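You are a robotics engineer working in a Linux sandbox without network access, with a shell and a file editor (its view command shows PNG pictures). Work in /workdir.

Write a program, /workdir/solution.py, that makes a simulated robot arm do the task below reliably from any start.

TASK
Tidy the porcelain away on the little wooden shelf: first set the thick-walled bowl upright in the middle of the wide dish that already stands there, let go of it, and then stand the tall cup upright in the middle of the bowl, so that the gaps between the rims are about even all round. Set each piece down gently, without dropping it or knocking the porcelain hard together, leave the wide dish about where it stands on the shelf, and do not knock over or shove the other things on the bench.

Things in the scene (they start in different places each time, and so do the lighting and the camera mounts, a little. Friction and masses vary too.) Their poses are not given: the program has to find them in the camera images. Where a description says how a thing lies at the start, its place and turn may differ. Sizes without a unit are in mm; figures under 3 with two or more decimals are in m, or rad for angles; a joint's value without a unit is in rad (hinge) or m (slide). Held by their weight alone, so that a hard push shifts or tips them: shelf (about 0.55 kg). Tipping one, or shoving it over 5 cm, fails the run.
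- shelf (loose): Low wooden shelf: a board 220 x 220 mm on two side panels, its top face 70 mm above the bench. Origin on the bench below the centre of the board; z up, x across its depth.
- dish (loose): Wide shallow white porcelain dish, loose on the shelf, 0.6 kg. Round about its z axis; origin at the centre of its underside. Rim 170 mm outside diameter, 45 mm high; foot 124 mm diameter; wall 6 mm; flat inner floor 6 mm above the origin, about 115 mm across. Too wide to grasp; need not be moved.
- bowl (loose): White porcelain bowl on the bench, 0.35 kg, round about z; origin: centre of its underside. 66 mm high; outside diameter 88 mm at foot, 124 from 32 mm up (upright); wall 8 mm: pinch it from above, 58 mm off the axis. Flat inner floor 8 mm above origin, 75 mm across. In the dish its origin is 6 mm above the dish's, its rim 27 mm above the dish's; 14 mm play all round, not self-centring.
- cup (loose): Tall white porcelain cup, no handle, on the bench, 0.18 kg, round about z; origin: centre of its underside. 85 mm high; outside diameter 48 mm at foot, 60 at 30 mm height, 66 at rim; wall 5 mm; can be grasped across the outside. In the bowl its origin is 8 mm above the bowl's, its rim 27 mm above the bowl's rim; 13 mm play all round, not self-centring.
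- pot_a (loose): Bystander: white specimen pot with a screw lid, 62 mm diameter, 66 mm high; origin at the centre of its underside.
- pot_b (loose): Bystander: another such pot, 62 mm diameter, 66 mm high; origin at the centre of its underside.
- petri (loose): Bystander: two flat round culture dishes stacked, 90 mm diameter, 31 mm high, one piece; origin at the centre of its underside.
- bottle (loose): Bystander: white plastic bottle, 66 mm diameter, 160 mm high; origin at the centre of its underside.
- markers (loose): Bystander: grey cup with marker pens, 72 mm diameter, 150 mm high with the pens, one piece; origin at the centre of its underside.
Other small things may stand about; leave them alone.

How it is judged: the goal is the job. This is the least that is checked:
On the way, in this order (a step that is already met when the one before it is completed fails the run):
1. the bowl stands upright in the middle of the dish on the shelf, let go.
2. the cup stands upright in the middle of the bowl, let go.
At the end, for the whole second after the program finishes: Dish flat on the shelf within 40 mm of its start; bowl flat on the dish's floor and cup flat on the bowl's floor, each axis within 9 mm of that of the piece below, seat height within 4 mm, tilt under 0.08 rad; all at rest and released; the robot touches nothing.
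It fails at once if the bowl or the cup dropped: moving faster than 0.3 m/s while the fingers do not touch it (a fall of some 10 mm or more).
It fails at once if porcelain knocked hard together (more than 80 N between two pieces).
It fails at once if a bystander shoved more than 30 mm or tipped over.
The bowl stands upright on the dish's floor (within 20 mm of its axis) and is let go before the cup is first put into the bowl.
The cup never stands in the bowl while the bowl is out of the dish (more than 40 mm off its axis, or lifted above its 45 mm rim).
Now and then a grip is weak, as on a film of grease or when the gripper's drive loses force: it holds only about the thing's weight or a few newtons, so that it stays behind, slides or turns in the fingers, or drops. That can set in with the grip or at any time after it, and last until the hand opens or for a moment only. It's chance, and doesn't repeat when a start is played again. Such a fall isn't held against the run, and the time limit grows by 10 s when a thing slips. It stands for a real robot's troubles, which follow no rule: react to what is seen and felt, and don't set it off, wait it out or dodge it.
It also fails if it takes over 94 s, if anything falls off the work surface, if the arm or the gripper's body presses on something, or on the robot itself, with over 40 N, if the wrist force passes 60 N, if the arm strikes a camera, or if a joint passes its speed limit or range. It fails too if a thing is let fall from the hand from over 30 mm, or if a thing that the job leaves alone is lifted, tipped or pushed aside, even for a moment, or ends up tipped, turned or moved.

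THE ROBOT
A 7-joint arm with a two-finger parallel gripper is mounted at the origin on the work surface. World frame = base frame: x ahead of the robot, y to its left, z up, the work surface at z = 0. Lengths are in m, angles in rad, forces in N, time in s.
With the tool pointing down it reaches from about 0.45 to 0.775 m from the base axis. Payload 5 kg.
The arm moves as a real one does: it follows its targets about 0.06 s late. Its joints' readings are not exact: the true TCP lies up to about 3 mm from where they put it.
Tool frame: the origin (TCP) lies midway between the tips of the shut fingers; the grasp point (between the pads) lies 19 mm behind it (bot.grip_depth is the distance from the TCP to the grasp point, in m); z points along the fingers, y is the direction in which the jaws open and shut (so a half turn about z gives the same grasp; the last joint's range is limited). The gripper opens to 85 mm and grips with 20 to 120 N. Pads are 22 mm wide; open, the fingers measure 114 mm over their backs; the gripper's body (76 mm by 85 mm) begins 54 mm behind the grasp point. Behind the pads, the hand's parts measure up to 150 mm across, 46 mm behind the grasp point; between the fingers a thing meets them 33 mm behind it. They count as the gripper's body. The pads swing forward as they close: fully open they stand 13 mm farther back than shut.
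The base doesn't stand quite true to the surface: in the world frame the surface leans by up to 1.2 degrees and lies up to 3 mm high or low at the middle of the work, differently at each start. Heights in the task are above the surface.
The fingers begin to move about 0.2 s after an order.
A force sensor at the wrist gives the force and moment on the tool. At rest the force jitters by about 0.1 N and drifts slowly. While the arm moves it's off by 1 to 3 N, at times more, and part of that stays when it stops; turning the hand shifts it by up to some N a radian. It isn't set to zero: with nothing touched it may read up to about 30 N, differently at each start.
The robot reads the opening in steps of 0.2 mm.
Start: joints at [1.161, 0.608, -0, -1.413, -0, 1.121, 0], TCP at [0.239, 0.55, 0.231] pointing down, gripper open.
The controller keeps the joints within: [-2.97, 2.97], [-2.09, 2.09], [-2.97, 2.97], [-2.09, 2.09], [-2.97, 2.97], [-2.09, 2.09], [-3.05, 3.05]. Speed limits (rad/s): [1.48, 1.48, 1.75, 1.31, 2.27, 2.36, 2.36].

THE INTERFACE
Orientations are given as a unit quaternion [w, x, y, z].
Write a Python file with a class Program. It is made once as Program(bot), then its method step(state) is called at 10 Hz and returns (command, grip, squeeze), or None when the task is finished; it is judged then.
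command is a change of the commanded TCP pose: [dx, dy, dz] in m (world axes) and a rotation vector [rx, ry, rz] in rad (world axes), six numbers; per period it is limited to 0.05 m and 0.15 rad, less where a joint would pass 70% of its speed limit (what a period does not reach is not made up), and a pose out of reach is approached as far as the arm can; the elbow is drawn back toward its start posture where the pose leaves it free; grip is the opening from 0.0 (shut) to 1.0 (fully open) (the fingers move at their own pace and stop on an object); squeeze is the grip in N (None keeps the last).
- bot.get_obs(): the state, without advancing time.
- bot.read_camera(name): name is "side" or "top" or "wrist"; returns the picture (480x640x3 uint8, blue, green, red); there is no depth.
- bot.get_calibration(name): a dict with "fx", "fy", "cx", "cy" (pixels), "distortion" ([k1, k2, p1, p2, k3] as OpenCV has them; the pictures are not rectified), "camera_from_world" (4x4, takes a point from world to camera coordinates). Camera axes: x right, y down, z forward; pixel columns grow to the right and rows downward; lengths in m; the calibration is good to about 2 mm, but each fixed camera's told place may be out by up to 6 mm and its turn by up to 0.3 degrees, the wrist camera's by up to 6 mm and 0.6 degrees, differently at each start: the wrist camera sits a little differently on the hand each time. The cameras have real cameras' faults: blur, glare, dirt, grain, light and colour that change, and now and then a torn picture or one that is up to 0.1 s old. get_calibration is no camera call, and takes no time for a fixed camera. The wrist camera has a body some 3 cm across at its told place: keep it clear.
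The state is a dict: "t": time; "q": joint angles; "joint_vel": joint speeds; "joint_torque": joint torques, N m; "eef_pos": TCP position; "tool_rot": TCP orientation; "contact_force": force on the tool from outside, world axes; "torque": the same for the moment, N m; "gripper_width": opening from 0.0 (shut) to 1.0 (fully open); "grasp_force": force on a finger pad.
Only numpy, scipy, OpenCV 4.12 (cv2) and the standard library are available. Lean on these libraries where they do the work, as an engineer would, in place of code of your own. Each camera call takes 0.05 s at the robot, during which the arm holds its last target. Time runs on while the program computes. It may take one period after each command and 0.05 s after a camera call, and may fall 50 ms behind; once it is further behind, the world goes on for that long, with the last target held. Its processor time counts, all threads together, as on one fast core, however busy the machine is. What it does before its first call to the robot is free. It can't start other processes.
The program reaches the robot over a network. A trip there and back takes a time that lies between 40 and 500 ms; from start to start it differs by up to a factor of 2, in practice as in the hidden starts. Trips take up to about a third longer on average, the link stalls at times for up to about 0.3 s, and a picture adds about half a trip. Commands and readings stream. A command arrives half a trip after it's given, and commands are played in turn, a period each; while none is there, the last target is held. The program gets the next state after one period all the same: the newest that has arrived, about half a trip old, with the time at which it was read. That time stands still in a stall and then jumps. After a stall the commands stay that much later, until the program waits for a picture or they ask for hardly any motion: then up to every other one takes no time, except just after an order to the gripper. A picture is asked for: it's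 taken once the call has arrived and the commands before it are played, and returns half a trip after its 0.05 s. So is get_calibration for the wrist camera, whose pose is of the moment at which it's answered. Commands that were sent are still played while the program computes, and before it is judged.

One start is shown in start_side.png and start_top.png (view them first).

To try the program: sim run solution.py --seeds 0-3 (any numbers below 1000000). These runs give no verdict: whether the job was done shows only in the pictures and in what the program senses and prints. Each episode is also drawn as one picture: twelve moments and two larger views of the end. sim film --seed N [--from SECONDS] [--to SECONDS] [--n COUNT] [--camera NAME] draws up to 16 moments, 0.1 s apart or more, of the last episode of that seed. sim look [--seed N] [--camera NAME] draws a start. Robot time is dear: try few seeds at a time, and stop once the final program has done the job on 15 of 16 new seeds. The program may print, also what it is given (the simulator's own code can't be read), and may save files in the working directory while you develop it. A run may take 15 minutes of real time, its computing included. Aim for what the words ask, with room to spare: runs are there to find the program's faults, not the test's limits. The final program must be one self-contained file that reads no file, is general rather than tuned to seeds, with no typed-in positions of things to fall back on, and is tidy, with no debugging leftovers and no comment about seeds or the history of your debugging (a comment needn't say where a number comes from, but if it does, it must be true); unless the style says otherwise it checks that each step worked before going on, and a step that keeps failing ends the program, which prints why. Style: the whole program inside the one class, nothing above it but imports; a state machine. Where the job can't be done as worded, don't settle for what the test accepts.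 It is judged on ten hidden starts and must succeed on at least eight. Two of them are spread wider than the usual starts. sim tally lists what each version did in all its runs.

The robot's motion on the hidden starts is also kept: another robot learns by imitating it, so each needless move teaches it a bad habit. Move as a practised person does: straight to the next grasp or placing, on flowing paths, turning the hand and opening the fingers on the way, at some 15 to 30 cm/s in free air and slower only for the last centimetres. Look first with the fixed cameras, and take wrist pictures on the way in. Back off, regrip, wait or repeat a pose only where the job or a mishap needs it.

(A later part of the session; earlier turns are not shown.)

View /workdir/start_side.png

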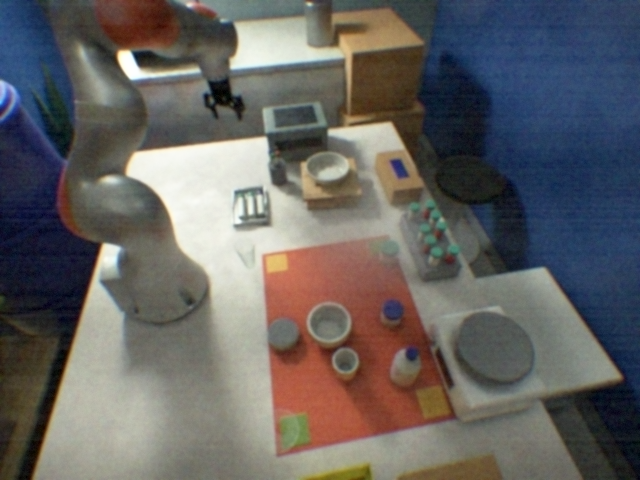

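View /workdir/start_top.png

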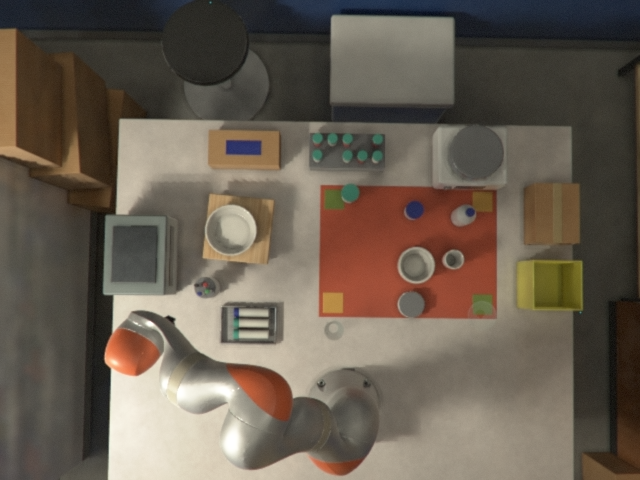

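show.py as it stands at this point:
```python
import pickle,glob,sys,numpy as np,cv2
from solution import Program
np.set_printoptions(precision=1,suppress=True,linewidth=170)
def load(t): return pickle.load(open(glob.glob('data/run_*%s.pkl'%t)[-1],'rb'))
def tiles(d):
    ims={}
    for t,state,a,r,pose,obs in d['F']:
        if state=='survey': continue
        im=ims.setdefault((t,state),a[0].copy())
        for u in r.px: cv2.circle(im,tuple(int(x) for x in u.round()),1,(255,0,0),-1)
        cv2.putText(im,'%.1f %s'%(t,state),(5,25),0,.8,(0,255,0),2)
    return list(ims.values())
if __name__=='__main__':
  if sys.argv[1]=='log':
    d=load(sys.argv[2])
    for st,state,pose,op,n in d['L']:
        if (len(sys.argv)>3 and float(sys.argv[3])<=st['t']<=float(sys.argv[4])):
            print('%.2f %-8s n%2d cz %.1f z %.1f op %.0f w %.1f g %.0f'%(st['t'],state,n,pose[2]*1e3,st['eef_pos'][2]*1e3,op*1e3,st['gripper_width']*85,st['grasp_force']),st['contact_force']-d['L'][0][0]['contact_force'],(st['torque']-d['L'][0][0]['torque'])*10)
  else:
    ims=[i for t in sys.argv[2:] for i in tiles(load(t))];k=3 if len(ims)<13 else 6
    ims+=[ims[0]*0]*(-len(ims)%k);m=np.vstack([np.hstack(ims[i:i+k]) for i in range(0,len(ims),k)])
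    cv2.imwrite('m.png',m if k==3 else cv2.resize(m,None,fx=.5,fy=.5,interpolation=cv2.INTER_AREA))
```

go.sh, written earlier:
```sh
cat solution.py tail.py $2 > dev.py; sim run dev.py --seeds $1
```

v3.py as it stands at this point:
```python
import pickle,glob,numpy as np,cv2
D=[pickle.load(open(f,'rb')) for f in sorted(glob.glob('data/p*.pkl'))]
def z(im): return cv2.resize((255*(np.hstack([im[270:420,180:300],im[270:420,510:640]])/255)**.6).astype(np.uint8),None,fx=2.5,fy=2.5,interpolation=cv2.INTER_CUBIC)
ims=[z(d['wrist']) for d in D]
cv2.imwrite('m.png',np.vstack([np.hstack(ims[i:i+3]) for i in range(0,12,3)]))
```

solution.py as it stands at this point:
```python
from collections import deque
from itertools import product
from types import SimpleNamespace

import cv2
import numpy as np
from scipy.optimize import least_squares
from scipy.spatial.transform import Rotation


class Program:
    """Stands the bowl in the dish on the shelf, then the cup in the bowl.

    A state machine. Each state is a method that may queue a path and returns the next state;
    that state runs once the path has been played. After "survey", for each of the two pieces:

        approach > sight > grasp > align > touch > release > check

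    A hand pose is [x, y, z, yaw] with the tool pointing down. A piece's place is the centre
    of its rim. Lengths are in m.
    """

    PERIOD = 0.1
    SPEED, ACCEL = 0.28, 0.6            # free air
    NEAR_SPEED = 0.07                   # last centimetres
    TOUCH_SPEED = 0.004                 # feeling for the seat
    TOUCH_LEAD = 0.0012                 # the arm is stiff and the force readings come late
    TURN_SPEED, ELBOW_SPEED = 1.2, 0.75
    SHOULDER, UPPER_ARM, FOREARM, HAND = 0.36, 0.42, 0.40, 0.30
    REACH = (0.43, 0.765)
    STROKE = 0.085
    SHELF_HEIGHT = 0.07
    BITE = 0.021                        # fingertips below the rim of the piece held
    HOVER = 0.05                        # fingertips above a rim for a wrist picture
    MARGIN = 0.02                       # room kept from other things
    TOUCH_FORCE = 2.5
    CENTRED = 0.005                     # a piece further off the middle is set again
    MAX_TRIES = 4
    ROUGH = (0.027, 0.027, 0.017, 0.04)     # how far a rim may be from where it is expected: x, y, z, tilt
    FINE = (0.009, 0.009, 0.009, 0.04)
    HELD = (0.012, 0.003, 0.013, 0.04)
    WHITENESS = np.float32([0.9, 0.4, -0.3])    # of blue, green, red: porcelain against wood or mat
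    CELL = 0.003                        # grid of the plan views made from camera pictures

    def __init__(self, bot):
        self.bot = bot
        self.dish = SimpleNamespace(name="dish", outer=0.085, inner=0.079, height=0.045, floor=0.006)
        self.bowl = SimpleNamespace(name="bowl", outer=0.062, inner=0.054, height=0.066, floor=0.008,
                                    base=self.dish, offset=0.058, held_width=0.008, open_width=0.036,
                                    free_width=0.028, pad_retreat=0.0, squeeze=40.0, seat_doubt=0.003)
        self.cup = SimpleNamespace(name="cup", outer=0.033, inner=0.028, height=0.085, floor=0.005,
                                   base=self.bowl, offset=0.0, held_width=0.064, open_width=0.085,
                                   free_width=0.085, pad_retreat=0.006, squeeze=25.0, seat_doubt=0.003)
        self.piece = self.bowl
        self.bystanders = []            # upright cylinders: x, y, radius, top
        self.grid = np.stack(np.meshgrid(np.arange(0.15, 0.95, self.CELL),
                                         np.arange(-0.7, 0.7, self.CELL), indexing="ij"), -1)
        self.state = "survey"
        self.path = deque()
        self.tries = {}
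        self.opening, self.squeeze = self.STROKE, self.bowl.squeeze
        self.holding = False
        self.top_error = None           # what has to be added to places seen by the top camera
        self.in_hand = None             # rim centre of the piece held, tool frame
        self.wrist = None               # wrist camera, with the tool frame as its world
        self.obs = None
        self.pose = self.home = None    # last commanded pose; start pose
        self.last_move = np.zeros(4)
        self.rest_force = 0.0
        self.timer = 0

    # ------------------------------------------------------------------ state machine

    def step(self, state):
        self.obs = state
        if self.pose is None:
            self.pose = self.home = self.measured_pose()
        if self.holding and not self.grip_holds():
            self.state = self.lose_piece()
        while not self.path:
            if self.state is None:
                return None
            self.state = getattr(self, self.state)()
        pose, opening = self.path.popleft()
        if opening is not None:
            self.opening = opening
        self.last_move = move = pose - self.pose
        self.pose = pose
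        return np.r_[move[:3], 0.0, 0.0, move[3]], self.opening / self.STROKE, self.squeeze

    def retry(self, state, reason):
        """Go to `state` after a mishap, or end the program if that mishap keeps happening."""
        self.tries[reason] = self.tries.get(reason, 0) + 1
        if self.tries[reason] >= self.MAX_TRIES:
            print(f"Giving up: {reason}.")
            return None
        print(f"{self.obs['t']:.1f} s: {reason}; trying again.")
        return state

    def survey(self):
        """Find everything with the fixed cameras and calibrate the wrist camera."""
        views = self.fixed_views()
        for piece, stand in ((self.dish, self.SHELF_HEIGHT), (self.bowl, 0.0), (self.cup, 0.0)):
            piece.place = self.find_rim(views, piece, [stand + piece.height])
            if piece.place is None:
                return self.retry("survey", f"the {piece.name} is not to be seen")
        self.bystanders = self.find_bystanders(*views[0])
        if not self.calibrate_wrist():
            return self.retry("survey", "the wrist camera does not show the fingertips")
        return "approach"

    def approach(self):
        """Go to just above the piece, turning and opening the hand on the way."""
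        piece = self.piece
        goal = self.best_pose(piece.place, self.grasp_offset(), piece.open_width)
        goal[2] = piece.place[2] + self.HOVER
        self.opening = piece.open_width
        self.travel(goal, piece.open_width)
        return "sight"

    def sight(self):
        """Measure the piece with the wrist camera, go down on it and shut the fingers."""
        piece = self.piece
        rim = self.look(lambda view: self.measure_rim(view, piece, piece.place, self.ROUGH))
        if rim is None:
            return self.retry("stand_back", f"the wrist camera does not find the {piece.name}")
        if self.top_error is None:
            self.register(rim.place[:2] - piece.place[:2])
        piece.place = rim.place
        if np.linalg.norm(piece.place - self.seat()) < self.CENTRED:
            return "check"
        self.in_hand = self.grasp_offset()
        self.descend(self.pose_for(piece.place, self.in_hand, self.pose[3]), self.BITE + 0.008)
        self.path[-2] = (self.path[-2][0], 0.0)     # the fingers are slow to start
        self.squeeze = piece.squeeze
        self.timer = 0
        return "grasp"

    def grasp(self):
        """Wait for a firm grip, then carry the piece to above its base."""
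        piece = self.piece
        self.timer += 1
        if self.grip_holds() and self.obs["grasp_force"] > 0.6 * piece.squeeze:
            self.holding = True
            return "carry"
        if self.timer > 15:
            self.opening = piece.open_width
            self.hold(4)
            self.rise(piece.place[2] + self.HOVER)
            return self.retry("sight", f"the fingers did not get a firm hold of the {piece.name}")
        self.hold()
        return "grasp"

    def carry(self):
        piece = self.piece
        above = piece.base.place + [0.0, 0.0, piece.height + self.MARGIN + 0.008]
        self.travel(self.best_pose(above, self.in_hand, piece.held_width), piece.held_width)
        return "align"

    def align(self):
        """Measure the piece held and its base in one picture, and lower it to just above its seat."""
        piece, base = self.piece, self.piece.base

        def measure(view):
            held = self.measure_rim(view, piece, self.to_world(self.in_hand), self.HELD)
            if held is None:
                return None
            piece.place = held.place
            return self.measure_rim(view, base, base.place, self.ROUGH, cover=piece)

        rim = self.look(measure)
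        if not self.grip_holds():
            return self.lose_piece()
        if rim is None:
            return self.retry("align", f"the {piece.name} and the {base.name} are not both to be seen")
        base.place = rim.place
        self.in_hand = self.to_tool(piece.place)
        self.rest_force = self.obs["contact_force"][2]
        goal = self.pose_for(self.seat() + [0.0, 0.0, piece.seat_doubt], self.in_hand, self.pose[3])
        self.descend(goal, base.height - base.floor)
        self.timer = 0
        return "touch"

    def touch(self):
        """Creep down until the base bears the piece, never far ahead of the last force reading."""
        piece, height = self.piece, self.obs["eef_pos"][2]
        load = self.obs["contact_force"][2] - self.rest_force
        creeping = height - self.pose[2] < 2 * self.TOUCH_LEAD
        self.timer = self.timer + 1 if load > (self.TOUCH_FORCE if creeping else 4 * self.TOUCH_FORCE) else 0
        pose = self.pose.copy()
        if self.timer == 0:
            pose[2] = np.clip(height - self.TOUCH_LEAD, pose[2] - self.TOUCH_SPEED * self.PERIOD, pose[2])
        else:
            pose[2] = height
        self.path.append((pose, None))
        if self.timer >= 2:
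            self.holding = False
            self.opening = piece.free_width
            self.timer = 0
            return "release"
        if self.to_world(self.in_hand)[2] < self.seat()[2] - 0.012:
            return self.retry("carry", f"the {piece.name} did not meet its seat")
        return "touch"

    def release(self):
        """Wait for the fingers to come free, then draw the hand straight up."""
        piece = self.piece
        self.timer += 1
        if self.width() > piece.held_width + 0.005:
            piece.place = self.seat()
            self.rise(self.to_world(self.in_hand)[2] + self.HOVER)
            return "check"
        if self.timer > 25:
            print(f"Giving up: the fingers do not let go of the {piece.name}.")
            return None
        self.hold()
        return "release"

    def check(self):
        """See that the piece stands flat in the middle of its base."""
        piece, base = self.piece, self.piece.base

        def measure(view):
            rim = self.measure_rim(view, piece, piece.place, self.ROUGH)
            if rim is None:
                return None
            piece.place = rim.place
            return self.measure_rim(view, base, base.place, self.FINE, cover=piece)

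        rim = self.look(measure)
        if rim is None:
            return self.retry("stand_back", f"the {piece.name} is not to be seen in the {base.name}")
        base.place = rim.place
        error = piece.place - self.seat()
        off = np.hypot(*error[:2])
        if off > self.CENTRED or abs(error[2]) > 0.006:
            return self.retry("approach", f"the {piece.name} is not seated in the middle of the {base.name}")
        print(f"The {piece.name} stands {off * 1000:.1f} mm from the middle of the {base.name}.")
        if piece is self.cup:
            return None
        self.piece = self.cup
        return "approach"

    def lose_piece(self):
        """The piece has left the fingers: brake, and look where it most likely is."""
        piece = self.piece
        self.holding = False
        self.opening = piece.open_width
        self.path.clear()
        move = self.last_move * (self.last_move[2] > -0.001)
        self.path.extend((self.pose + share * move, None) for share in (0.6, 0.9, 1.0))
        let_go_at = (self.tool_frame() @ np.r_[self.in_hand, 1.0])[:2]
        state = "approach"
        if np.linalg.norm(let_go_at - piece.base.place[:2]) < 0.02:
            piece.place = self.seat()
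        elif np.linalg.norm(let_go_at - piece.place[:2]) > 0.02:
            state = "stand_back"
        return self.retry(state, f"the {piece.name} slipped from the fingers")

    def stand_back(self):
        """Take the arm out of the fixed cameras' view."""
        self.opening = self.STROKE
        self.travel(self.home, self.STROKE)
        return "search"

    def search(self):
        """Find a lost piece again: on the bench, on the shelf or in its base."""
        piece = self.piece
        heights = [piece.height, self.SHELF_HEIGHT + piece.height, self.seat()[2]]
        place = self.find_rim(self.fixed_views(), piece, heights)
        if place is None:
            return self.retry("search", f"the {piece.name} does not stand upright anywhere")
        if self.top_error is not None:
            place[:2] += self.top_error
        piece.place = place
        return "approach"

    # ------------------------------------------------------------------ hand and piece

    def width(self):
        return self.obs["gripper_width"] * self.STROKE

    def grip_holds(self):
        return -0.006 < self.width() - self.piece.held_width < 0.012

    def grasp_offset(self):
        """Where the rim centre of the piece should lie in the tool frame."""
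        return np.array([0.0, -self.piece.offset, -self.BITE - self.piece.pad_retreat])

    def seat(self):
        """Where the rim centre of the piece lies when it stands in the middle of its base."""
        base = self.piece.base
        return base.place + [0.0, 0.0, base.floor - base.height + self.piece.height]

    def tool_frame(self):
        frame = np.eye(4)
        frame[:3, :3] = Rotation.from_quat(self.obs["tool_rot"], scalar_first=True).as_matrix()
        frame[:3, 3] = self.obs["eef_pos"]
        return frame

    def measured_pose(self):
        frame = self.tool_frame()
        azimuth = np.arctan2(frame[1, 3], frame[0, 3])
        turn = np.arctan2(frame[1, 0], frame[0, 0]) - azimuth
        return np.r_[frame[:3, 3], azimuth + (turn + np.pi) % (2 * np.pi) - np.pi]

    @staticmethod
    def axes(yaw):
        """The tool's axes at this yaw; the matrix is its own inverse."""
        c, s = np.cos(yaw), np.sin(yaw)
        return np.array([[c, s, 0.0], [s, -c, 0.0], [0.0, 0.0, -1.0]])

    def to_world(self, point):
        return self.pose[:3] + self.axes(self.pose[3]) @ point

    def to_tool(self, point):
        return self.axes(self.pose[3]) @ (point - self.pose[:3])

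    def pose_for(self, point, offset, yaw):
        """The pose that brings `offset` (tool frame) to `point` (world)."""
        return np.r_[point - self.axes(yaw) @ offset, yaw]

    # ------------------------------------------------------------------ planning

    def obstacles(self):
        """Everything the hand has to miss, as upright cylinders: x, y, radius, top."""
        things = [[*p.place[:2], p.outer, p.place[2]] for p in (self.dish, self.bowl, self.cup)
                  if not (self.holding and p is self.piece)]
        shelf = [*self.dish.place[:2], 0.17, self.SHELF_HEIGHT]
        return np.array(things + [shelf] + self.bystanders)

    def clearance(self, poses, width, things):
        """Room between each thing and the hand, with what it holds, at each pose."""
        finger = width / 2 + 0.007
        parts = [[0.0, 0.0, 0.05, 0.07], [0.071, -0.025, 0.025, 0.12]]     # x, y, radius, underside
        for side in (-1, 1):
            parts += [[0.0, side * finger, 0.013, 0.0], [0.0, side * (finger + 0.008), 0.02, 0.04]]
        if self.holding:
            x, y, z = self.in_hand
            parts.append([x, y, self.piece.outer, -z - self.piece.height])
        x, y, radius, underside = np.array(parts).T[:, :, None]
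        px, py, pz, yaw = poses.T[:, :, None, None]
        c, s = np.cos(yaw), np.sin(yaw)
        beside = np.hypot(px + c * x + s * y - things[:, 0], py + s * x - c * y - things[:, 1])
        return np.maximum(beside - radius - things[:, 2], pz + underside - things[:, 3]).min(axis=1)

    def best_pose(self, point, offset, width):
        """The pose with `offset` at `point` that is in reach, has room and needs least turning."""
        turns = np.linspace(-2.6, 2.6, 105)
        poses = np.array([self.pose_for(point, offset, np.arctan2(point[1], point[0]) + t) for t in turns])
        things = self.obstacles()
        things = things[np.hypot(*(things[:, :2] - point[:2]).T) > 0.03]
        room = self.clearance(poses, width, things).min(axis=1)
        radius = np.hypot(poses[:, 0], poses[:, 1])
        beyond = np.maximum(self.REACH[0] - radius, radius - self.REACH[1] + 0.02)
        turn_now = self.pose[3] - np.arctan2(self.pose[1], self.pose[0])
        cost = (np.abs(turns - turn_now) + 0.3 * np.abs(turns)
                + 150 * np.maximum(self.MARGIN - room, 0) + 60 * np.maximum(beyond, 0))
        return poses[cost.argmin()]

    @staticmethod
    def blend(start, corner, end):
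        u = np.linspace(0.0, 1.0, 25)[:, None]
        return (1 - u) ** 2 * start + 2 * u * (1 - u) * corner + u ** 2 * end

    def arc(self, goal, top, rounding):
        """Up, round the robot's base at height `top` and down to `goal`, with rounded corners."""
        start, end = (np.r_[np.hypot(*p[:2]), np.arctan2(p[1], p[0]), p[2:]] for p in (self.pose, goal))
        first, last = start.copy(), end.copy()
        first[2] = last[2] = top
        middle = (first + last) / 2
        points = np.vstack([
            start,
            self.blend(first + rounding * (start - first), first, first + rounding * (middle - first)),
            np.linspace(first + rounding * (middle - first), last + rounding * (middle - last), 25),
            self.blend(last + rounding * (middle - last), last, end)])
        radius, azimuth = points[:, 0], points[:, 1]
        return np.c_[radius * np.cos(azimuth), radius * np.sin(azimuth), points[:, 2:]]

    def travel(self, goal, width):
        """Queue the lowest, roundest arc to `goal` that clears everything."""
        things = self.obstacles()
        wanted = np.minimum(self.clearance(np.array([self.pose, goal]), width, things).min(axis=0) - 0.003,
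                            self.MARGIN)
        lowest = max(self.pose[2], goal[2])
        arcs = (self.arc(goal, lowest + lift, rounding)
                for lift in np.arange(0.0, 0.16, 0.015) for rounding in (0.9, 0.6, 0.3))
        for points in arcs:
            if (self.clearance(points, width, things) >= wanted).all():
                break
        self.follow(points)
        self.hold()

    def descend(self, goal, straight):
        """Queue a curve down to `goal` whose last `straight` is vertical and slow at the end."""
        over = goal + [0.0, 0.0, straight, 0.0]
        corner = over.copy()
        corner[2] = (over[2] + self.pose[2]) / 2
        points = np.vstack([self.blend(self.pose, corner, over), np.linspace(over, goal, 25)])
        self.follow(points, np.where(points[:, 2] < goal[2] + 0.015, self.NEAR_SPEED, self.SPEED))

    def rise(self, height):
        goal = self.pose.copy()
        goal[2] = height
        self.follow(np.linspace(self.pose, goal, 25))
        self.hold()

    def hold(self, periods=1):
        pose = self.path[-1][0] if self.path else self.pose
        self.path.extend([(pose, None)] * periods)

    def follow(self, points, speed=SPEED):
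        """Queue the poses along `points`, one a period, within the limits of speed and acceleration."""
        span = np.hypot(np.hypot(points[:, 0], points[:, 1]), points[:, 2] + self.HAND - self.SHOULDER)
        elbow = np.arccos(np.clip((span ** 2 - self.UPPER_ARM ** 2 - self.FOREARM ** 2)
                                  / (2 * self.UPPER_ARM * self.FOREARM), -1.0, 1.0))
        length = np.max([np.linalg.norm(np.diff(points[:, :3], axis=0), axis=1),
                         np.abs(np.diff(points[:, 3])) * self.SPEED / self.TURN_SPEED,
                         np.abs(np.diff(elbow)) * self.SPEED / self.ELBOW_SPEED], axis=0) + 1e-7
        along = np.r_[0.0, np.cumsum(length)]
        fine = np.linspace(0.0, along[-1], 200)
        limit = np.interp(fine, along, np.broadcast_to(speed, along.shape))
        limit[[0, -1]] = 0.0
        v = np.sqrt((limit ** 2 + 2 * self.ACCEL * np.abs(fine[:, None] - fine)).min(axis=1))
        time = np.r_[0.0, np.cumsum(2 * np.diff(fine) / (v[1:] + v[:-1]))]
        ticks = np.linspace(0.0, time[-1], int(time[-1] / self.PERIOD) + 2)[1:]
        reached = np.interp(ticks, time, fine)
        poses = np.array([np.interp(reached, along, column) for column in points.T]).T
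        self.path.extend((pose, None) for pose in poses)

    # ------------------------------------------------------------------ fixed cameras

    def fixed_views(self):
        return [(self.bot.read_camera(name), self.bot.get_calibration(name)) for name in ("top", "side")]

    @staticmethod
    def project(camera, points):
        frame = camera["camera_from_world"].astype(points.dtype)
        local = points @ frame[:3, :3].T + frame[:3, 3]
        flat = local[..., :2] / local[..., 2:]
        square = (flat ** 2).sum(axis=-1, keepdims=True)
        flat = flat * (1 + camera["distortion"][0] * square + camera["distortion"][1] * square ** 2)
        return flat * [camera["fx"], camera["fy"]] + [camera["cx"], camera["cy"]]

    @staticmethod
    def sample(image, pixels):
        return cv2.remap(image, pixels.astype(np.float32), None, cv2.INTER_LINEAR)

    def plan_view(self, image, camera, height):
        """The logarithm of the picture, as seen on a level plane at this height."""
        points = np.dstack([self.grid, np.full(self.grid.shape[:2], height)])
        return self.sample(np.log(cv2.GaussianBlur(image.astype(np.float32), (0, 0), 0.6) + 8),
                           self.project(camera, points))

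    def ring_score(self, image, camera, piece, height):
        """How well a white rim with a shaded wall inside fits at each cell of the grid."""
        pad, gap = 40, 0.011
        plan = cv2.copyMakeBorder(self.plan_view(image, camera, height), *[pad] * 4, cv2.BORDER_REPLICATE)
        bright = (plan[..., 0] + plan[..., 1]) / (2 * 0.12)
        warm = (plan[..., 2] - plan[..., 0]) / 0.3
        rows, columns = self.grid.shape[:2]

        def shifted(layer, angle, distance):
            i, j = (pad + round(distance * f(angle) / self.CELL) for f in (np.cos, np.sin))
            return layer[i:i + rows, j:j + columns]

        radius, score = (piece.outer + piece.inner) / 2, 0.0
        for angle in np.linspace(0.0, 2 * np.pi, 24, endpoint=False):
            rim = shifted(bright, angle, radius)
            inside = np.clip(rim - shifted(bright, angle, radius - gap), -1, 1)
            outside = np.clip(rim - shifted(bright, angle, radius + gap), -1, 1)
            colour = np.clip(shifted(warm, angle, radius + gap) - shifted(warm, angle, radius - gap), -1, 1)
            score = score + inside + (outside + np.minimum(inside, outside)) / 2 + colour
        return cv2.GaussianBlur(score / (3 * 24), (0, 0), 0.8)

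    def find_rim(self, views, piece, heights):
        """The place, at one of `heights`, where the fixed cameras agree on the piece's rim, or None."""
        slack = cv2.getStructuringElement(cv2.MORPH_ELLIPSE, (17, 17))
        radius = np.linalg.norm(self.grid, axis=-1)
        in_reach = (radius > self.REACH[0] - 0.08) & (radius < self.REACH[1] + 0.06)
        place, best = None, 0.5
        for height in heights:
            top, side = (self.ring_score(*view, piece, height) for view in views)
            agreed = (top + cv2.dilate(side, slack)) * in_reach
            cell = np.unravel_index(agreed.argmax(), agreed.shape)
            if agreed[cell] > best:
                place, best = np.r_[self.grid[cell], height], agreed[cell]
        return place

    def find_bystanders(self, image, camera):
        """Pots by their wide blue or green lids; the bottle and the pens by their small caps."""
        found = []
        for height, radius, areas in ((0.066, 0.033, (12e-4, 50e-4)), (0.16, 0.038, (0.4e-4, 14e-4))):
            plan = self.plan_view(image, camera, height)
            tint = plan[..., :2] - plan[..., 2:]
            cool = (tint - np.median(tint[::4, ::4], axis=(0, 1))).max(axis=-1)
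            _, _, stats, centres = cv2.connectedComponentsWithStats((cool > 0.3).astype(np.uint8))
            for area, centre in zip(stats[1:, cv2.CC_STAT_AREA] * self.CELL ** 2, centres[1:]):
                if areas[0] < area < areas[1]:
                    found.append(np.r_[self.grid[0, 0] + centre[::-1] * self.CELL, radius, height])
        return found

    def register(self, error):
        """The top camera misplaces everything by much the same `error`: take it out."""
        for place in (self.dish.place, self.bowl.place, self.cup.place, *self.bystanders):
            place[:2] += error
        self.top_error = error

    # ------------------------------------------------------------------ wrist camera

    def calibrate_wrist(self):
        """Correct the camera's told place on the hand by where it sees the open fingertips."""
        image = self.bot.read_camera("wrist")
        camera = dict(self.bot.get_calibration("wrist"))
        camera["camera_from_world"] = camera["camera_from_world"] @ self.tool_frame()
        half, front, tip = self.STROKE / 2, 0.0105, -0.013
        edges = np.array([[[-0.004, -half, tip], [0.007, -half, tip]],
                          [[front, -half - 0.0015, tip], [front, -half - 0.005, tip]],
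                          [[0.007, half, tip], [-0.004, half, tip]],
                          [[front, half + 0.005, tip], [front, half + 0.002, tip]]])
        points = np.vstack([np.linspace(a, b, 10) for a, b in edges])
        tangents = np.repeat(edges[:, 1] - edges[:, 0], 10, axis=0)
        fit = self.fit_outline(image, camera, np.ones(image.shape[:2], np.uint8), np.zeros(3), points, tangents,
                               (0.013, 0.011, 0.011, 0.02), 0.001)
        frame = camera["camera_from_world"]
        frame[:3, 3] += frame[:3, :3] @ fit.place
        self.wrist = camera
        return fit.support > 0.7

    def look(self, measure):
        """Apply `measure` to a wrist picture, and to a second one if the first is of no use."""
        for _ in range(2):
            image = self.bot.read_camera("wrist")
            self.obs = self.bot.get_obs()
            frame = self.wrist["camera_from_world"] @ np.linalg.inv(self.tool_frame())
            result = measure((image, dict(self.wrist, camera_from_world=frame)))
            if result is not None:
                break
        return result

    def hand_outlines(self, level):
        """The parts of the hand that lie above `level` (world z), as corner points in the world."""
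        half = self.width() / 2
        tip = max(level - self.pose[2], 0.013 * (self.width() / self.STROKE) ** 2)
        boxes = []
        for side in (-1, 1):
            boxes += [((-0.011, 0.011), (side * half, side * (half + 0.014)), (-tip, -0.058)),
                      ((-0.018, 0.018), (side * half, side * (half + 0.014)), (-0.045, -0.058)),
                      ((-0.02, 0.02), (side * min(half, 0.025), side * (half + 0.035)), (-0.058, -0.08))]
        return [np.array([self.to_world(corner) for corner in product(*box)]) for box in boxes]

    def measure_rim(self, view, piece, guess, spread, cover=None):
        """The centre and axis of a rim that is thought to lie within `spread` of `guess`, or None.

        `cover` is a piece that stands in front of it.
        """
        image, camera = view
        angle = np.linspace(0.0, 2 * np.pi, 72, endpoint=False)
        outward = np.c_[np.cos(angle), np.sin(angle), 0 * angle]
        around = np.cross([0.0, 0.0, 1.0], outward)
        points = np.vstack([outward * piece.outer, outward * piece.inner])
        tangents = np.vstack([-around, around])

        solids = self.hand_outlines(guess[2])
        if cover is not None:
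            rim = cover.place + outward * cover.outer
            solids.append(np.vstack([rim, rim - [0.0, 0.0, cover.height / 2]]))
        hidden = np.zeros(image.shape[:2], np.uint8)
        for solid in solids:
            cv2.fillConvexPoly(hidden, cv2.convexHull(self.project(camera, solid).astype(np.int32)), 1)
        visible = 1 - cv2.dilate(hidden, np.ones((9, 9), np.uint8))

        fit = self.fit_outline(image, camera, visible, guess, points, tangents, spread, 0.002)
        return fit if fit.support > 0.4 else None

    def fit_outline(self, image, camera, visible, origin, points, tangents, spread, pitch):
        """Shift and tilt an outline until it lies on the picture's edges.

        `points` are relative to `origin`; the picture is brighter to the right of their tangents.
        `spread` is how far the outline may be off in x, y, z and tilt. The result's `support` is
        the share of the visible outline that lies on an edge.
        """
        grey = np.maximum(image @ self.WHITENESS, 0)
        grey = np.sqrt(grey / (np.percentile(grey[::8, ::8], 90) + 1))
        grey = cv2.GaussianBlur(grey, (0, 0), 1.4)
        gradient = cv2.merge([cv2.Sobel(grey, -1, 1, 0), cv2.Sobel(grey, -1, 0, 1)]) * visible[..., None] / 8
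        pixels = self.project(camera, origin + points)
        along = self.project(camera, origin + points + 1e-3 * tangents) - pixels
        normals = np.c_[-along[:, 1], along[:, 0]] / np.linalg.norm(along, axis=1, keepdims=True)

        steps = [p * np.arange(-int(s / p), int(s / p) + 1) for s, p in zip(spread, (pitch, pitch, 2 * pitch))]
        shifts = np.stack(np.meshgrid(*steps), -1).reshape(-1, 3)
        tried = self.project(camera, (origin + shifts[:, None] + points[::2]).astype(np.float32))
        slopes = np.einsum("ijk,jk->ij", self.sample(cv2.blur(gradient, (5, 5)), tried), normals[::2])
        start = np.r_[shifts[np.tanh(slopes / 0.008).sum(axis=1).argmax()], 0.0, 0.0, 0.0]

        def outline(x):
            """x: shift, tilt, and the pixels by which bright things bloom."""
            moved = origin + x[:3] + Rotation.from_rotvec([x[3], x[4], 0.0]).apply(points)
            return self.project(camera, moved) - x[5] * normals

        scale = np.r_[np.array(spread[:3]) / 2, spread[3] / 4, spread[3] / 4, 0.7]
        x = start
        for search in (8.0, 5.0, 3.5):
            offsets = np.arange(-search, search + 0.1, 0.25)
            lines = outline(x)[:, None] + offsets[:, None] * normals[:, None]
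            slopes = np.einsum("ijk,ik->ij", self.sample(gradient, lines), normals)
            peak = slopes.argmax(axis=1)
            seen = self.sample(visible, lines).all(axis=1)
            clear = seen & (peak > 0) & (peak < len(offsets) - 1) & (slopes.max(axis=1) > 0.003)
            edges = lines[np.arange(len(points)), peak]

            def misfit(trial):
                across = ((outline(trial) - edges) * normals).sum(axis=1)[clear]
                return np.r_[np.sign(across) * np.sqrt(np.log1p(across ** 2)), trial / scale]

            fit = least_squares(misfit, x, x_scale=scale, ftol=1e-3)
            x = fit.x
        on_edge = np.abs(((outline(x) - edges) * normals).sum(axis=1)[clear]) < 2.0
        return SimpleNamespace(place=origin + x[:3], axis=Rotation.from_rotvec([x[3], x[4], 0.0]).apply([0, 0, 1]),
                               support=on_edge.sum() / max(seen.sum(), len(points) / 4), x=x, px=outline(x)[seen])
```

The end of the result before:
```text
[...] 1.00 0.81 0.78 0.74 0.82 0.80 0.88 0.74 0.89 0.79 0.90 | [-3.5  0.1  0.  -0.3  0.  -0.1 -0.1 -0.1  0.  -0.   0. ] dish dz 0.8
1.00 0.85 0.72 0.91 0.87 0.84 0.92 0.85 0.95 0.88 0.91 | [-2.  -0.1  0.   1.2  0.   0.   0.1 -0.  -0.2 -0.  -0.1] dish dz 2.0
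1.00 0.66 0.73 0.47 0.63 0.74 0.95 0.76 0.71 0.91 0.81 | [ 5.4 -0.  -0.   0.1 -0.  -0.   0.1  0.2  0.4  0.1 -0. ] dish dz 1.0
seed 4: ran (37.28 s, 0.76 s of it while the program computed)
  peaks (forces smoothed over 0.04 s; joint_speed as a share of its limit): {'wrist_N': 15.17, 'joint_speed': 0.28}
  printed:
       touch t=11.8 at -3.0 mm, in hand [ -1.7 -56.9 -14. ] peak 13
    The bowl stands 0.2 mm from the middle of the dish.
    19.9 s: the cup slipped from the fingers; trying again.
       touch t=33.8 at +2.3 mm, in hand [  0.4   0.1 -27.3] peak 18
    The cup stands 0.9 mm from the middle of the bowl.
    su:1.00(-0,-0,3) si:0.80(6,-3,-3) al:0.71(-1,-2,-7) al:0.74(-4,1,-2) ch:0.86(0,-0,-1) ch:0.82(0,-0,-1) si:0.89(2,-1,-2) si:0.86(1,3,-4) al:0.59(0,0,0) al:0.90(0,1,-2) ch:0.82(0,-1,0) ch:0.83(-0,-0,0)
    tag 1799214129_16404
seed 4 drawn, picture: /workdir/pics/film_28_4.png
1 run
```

```bash
cd /workdir; python3 - <<'E'
s=open('/workdir/solution.py').read()
s=s.replace("np.maximum(image @ self.WHITENESS, 0)","image @ np.float32([0.8, 0.2, 0.0])      # wood and mat are dark in blue, porcelain is not")
s=s.replace("    WHITENESS = np.float32([0.9, 0.4, -0.3])    # of blue, green, red: porcelain against wood or mat\n","")
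s=s.replace("fit.support > 0.4 else","fit.support > 0.37 else")
open('/workdir/solution.py','w').write(s)
E
(echo "WHO='cup';FRAC=.6"; cat inj.py) > i1.py; sh go.sh 5,7 i1.py; (echo "WHO='bowl';FRAC=.6"; cat inj.py) > i1.py; sh go.sh 8,9 i1.py
```

```text
seed 5: ran (63.98 s, 1.2 s of it while the program computed)
  peaks (forces smoothed over 0.04 s; joint_speed as a share of its limit): {'wrist_N': 16.29, 'joint_speed': 0.3}
  printed:
       touch t=12.8 at +0.1 mm, in hand [ -1.5 -57.3 -17.8] peak 3
    The bowl stands 1.7 mm from the middle of the dish.
    20.2 s: the cup slipped from the fingers; trying again.
    28.8 s: the wrist camera does not find the cup; trying again.
    40.1 s: the wrist camera does not find the cup; trying again.
    51.3 s: the wrist camera does not find the cup; trying again.
    Giving up: the wrist camera does not find the cup.
    su:1.00(2,1,2) si:0.88(3,-4,-11) al:0.73(-1,-1,-3) al:0.93(-8,4,-0) ch:0.87(-1,-2,-3) ch:0.86(1,-1,-2) si:0.90(-1,-1,-9) si:0.26(-1,24,5) si:0.24(-5,24,-6) si:0.27(-1,25,4) si:0.31(-1,24,5) si:0.27(2,22,3) si:0.26(2,21,3) si:0.25(-4,23,-4) si:0.31(-1,24,5)
    tag 1799214167_17464
seed 7: ran (54.26 s, 1.32 s of it while the program computed)
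  peaks (forces smoothed over 0.04 s; joint_speed as a share of its limit): {'wrist_N': 9.23, 'joint_speed': 0.36}
  printed:
       touch t=11.8 at -3.0 mm, in hand [ -1.8 -57.8 -19.2] peak 7
    The bowl stands 0.4 mm from the middle of the dish.
    19.8 s: the cup slipped from the fingers; trying again.
    27.2 s: the wrist camera does not find the cup; trying again.
    35.7 s: the wrist camera does not find the cup; trying again.
    44.3 s: the wrist camera does not find the cup; trying again.
    Giving up: the wrist camera does not find the cup.
    su:1.00(-2,-2,-2) si:0.74(-4,1,-7) al:0.79(-2,-1,-2) al:0.65(0,2,0) ch:0.70(0,-1,-1) ch:0.82(0,-1,-1) si:0.93(1,-2,-11) si:0.27(23,9,-24) si:0.27(23,9,-24) si:0.28(23,1,-5) si:0.29(22,2,-10) si:0.26(23,9,-24) si:0.27(23,9,-24) si:0.26(23,9,-24) si:0.26(23,9,-24)
    tag 1799214167_17463
seed 5 drawn, picture: /workdir/pics/film_30_5.png
seed 7 drawn, picture: /workdir/pics/film_30_7.png
2 run
seed 8: ran (37.53 s, 0.78 s of it while the program computed)
  peaks (forces smoothed over 0.04 s; joint_speed as a share of its limit): {'wrist_N': 18.41, 'joint_speed': 0.36}
  printed:
    10.5 s: the bowl slipped from the fingers; trying again.
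       touch t=24.4 at -2.3 mm, in hand [  4.2 -57.6 -19.6] peak 16
    The bowl stands 0.3 mm from the middle of the dish.
       touch t=34.6 at +0.3 mm, in hand [ -0.1  -0.  -26.5] peak 14
    The cup stands 1.1 mm from the middle of the bowl.
    su:1.00(-3,-2,-3) si:0.66(2,-1,-5) si:0.76(-2,1,-6) al:0.72(4,1,-1) al:0.52(-3,2,-6) ch:0.67(1,-1,-0) ch:0.82(0,-1,-0) si:0.90(-2,1,-5) al:0.59(-0,-0,-1) al:0.80(0,0,-1) ch:0.83(0,-1,-1) ch:0.79(-0,-0,1)
    tag 1799214213_20835
seed 9: ran (38.3 s, 0.75 s of it while the program computed)
  peaks (forces smoothed over 0.04 s; joint_speed as a share of its limit): {'wrist_N': 13.8, 'joint_speed': 0.31}
  printed:
    10.0 s: the bowl slipped from the fingers; trying again.
       touch t=24.4 at -2.2 mm, in hand [  0.9 -57.7 -19.1] peak 16
    The bowl stands 1.2 mm from the middle of the dish.
       touch t=35.0 at +0.6 mm, in hand [ -0.7   0.2 -26.8] peak 11
    The cup stands 1.8 mm from the middle of the bowl.
    su:1.00(-2,2,-2) si:0.81(-6,-6,-2) si:0.87(-1,2,-6) al:0.84(1,0,-2) al:0.75(-2,4,-9) ch:0.84(1,-0,-1) ch:0.86(-0,-1,-0) si:0.85(-1,3,-5) al:0.70(-1,-1,-0) al:0.94(1,0,-1) ch:0.90(2,-1,-0) ch:0.83(-0,-0,0)
    tag 1799214213_20836
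seed 8 drawn, picture: /workdir/pics/film_32_8.png
seed 9 drawn, picture: /workdir/pics/film_32_9.png
2 run
```

View /workdir/pics/film_30_5.png

View /workdir/pics/film_30_7.png

```bash
cd /workdir; cat > v4.py <<'E'
from show import *
rows=[]
for t in sys.argv[1:]:
    d=load(t);v=d['V'][1];rows.append(np.hstack([cv2.resize(v[0][0][130:350,150:550],(873,480),interpolation=cv2.INTER_CUBIC),cv2.resize(v[1][0][130:430,220:460],(384,480),interpolation=cv2.INTER_CUBIC),d['F'][-1][2][0]]))
cv2.imwrite('m.png',np.vstack(rows))
E
python3 v4.py 17464 17463
```

View /workdir/m.png

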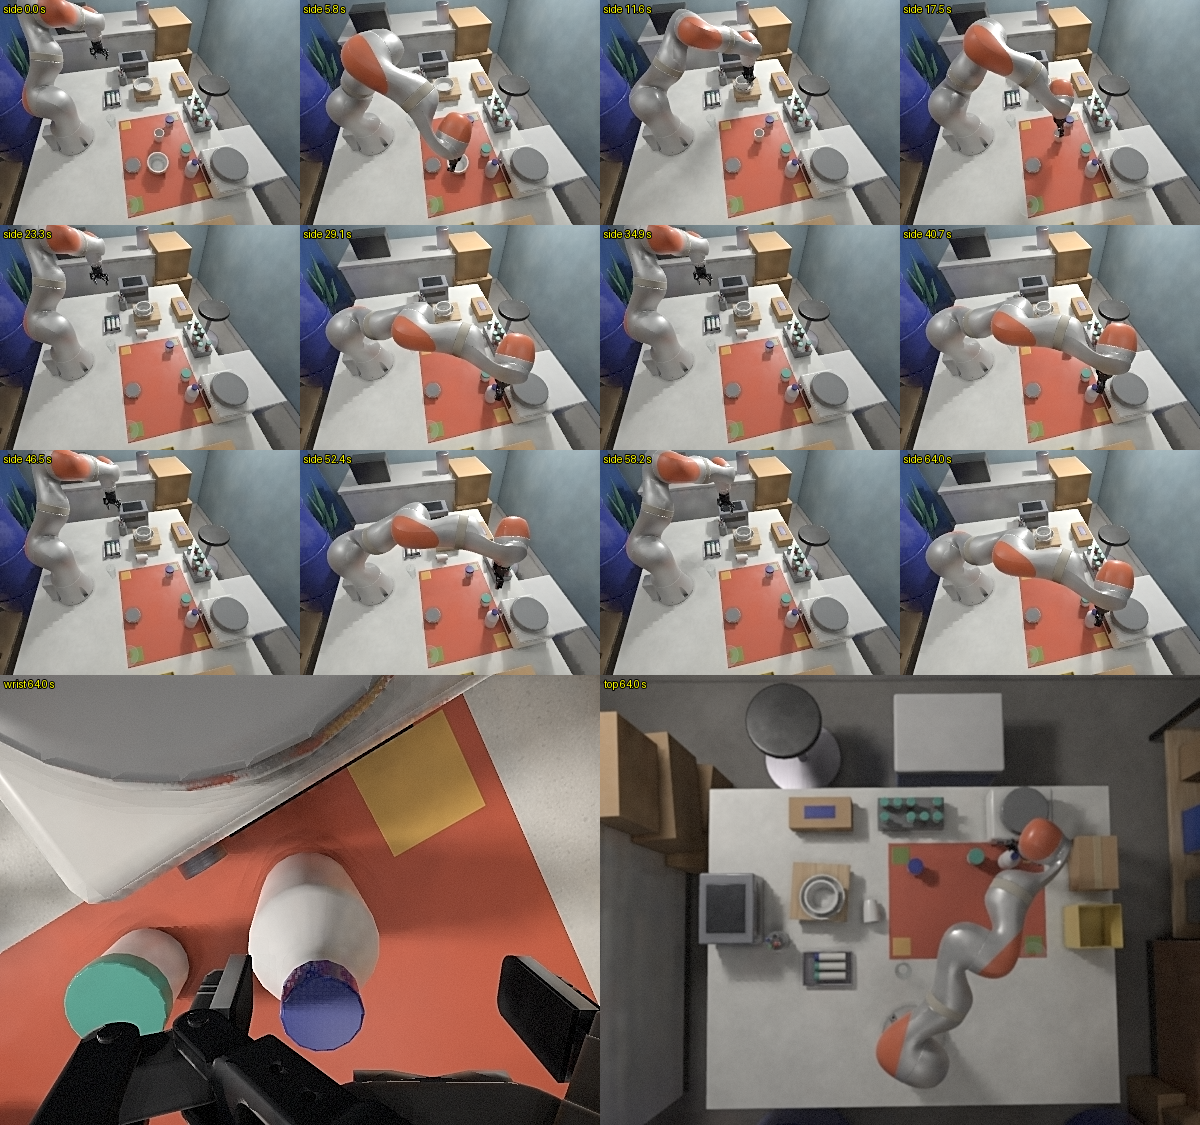

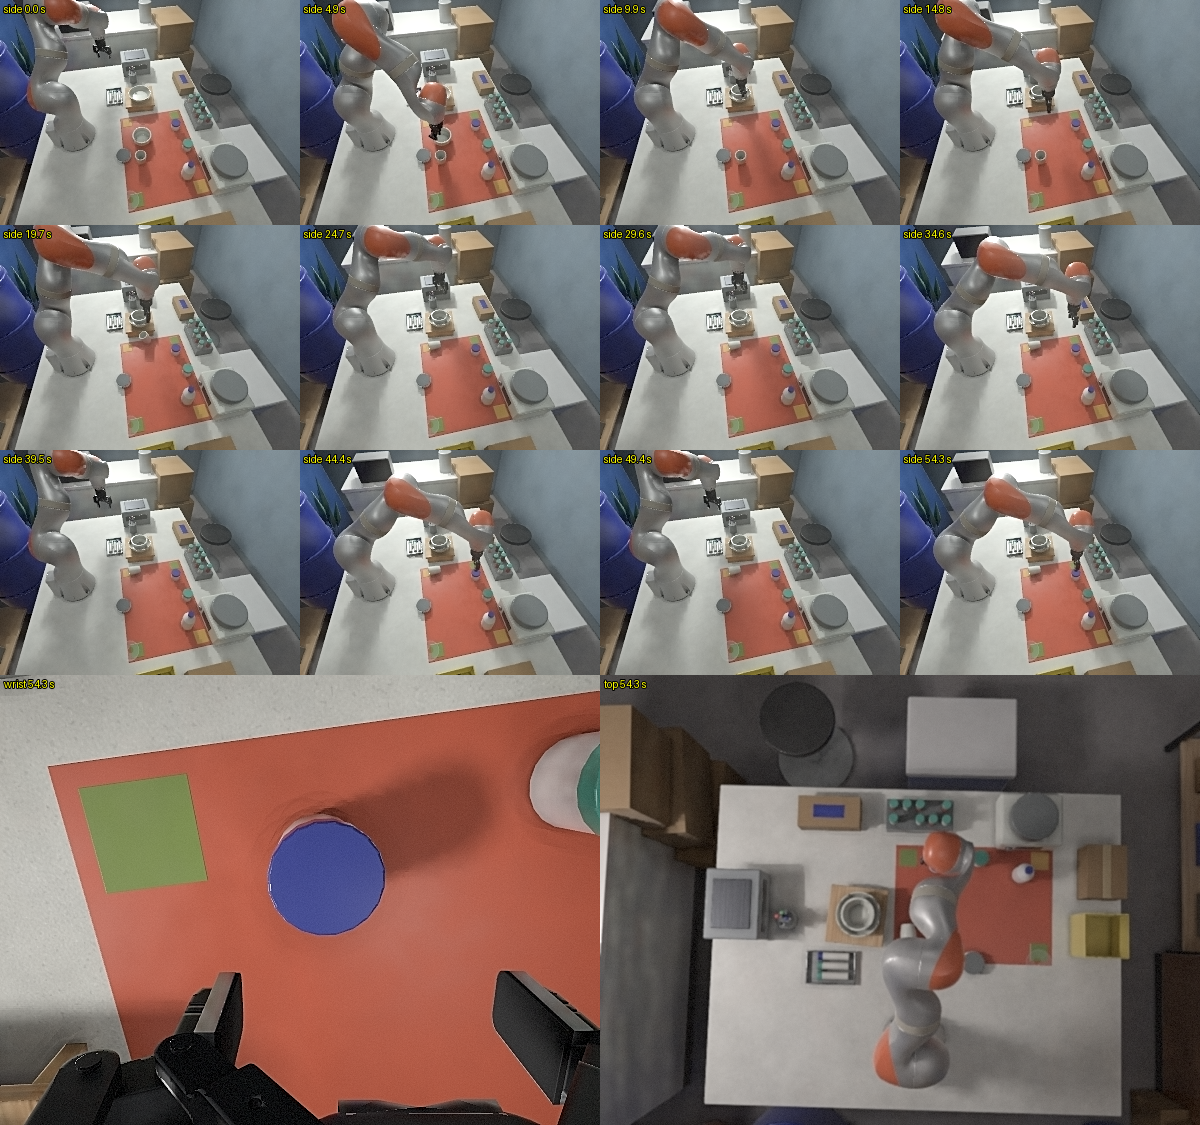

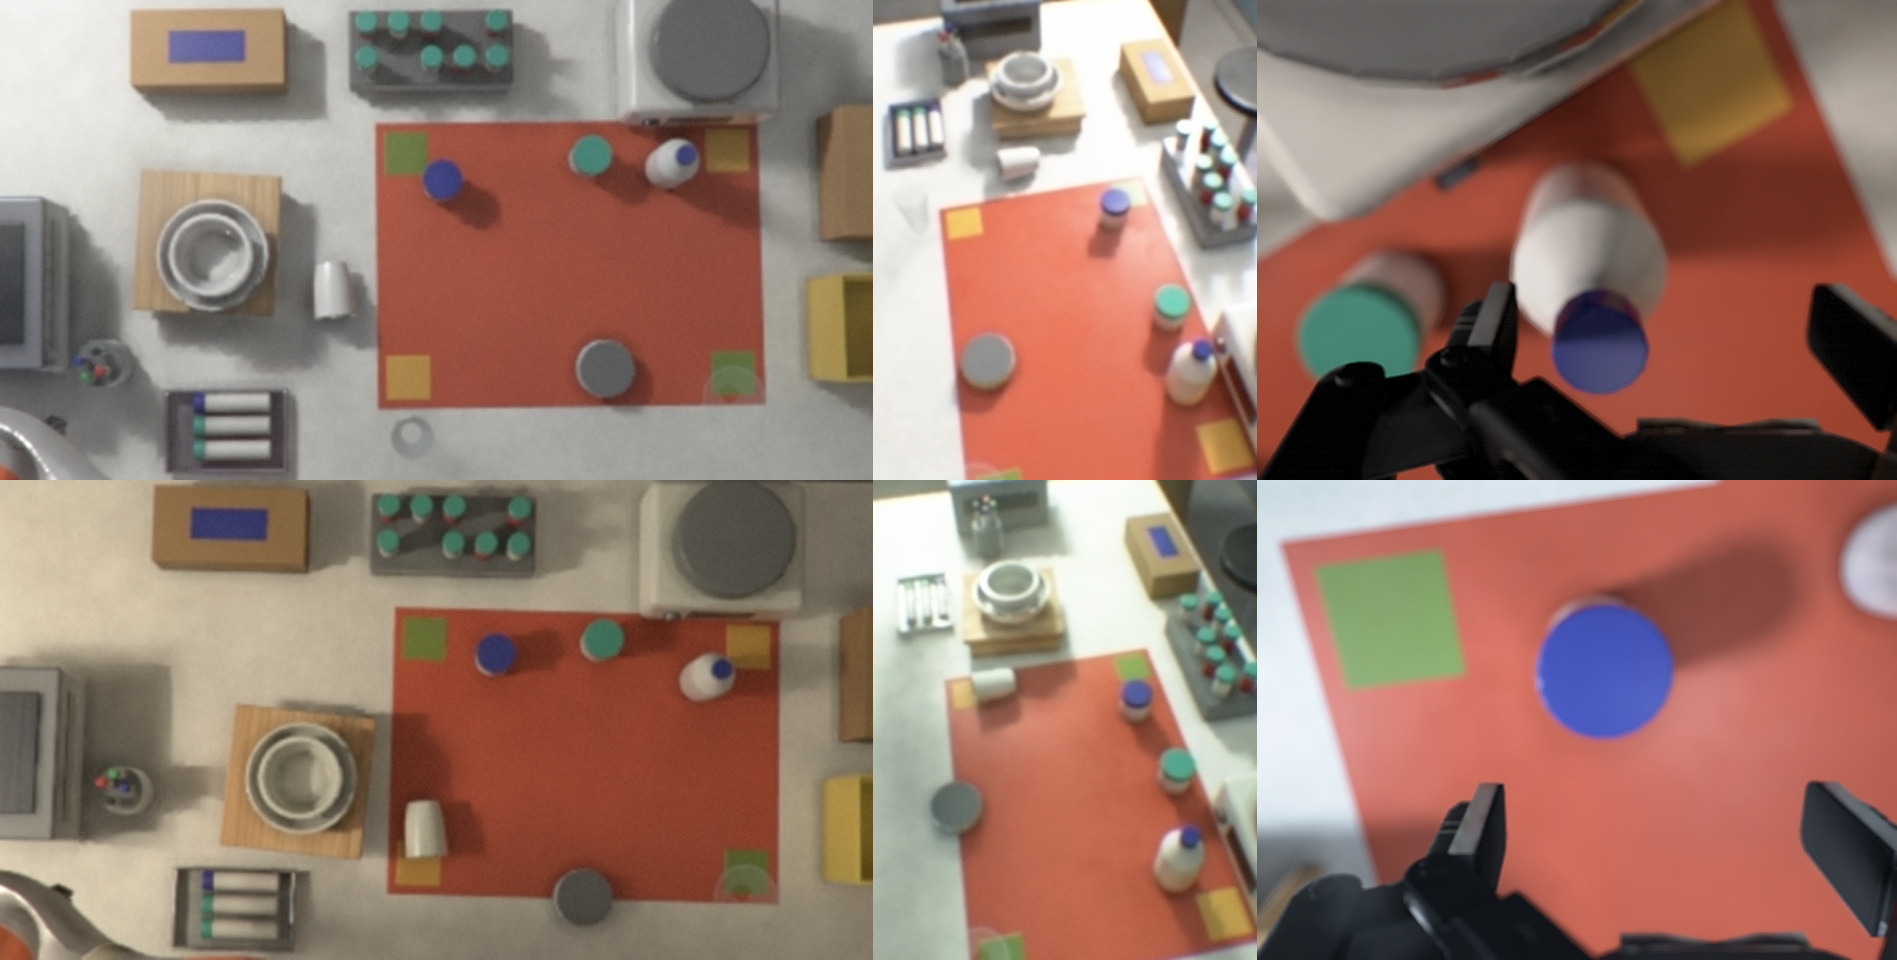

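```bash
cd /workdir; cat > sc.py <<'E'
from show import *
np.set_printoptions(precision=2)
p=Program(None);slack = cv2.getStructuringElement(cv2.MORPH_ELLIPSE, (17, 17));rad=np.linalg.norm(p.grid,axis=-1)
def peaks(v,pc,h):
    a,b=(p.ring_score(*x,pc,h) for x in v);s=(a+cv2.dilate(b,slack))*((rad>.35)&(rad<.825));o=[]
    for k in range(2):
        i=np.unravel_index(s.argmax(),s.shape);o.append('%.2f(%.2f)'%(s[i],a[i]));s[np.linalg.norm(p.grid-p.grid[i],axis=-1)<.06]=0
    return ' '.join(o)
for f in sorted(glob.glob('data/p*.pkl')):
    d=pickle.load(open(f,'rb'));v=[(d[n],d[n+'_c']) for n in('top','side')]
    print(' | '.join(peaks(v,pc,h) for pc,h in((p.dish,.115),(p.bowl,.066),(p.cup,.085))))
for t in('16404','17464','17463','20835','20836'):
    v=load(t)['V'][1];print(t,'bowl',[peaks(v,p.bowl,h) for h in(.066,.142)],'cup',[peaks(v,p.cup,h) for h in(.085,.169)])
E
python3 sc.py; cat solution.py | sed -n 1,85p
```

```text
0.85(0.60) 0.32(0.16) | 1.32(0.63) 0.41(0.20) | 1.71(0.83) 0.77(0.32)
1.02(0.61) 0.35(0.17) | 1.51(0.63) 0.34(0.15) | 1.67(0.80) 0.76(0.25)
0.75(0.54) 0.39(0.20) | 1.44(0.63) 0.38(0.23) | 1.69(0.84) 0.72(0.30)
1.13(0.62) 0.33(0.17) | 1.48(0.68) 0.38(0.20) | 1.75(0.83) 0.72(0.32)
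0.83(0.45) 0.33(0.18) | 1.53(0.74) 0.38(0.20) | 1.73(0.80) 0.75(0.20)
0.73(0.48) 0.39(0.20) | 1.51(0.69) 0.37(0.20) | 1.79(0.85) 0.78(0.31)
0.86(0.55) 0.33(0.13) | 1.39(0.63) 0.34(0.19) | 1.72(0.80) 0.66(0.36)
0.93(0.62) 0.33(0.18) | 1.50(0.67) 0.35(0.16) | 1.79(0.86) 0.67(0.43)
0.98(0.62) 0.32(0.18) | 1.56(0.67) 0.35(0.25) | 1.63(0.79) 0.75(0.22)
0.90(0.59) 0.34(0.18) | 1.41(0.67) 0.33(0.16) | 1.51(0.67) 0.77(0.37)
0.91(0.61) 0.30(0.17) | 1.54(0.73) 0.45(0.19) | 1.73(0.80) 0.68(0.19)
0.79(0.46) 0.34(0.18) | 1.46(0.68) 0.39(0.24) | 1.71(0.81) 0.67(0.45)
16404 bowl ['0.75(0.58) 0.37(0.17)', '0.98(0.45) 0.40(0.17)'] cup ['1.77(0.82) 0.69(0.29)', '0.87(0.12) 0.48(0.43)']
17464 bowl ['0.67(0.54) 0.36(0.11)', '0.90(0.42) 0.40(0.19)'] cup ['0.63(0.28) 0.50(0.16)', '0.55(0.29) 0.51(0.49)']
17463 bowl ['0.72(0.55) 0.40(0.30)', '0.98(0.43) 0.38(0.30)'] cup ['0.74(0.22) 0.68(0.45)', '0.61(0.49) 0.54(0.25)']
20835 bowl ['1.29(0.62) 0.45(0.20)', '0.46(0.44) 0.41(0.17)'] cup ['1.74(0.80) 0.61(0.29)', '0.73(0.05) 0.55(0.34)']
20836 bowl ['1.30(0.61) 0.37(0.23)', '0.51(0.46) 0.36(0.16)'] cup ['1.69(0.81) 0.69(0.31)', '0.72(0.70) 0.58(0.24)']
from collections import deque
from itertools import product
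from types import SimpleNamespace

import cv2
import numpy as np
from scipy.optimize import least_squares
from scipy.spatial.transform import Rotation


class Program:
    """Stands the bowl in the dish on the shelf, then the cup in the bowl.

    A state machine. Each state is a method that may queue a path and returns the next state;
    that state runs once the path has been played. After "survey", for each of the two pieces:

        approach > sight > grasp > align > touch > release > check

    A hand pose is [x, y, z, yaw] with the tool pointing down. A piece's place is the centre
    of its rim. Lengths are in m.
    """

    PERIOD = 0.1
    SPEED, ACCEL = 0.28, 0.6            # free air
    NEAR_SPEED = 0.07                   # last centimetres
    TOUCH_SPEED = 0.004                 # feeling for the seat
    TOUCH_LEAD = 0.0012                 # the arm is stiff and the force readings come late
    TURN_SPEED, ELBOW_SPEED = 1.2, 0.75
    SHOULDER, UPPER_ARM, FOREARM, HAND = 0.36, 0.42, 0.40, 0.30
    REACH = (0.43, 0.765)
    STROKE = 0.085
    SHELF_HEIGHT = 0.07
    BITE = 0.021                        # fingertips below the rim of the piece held
    HOVER = 0.05                        # fingertips above a rim for a wrist picture
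    MARGIN = 0.02                       # room kept from other things
    TOUCH_FORCE = 2.5
    CENTRED = 0.005                     # a piece further off the middle is set again
    MAX_TRIES = 4
    ROUGH = (0.027, 0.027, 0.017, 0.04)     # how far a rim may be from where it is expected: x, y, z, tilt
    FINE = (0.009, 0.009, 0.009, 0.04)
    HELD = (0.012, 0.003, 0.013, 0.04)
    CELL = 0.003                        # grid of the plan views made from camera pictures

    def __init__(self, bot):
        self.bot = bot
        self.dish = SimpleNamespace(name="dish", outer=0.085, inner=0.079, height=0.045, floor=0.006)
        self.bowl = SimpleNamespace(name="bowl", outer=0.062, inner=0.054, height=0.066, floor=0.008,
                                    base=self.dish, offset=0.058, held_width=0.008, open_width=0.036,
                                    free_width=0.028, pad_retreat=0.0, squeeze=40.0, seat_doubt=0.003)
        self.cup = SimpleNamespace(name="cup", outer=0.033, inner=0.028, height=0.085, floor=0.005,
                                   base=self.bowl, offset=0.0, held_width=0.064, open_width=0.085,
                                   free_width=0.085, pad_retreat=0.006, squeeze=25.0, seat_doubt=0.003)
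        self.piece = self.bowl
        self.bystanders = []            # upright cylinders: x, y, radius, top
        self.grid = np.stack(np.meshgrid(np.arange(0.15, 0.95, self.CELL),
                                         np.arange(-0.7, 0.7, self.CELL), indexing="ij"), -1)
        self.state = "survey"
        self.path = deque()
        self.tries = {}
        self.opening, self.squeeze = self.STROKE, self.bowl.squeeze
        self.holding = False
        self.top_error = None           # what has to be added to places seen by the top camera
        self.in_hand = None             # rim centre of the piece held, tool frame
        self.wrist = None               # wrist camera, with the tool frame as its world
        self.obs = None
        self.pose = self.home = None    # last commanded pose; start pose
        self.last_move = np.zeros(4)
        self.rest_force = 0.0
        self.timer = 0

    # ------------------------------------------------------------------ state machine

    def step(self, state):
        self.obs = state
        if self.pose is None:
            self.pose = self.home = self.measured_pose()
        if self.holding and not self.grip_holds():
            self.state = self.lose_piece()
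        while not self.path:
            if self.state is None:
                return None
            self.state = getattr(self, self.state)()
        pose, opening = self.path.popleft()
        if opening is not None:
            self.opening = opening
```

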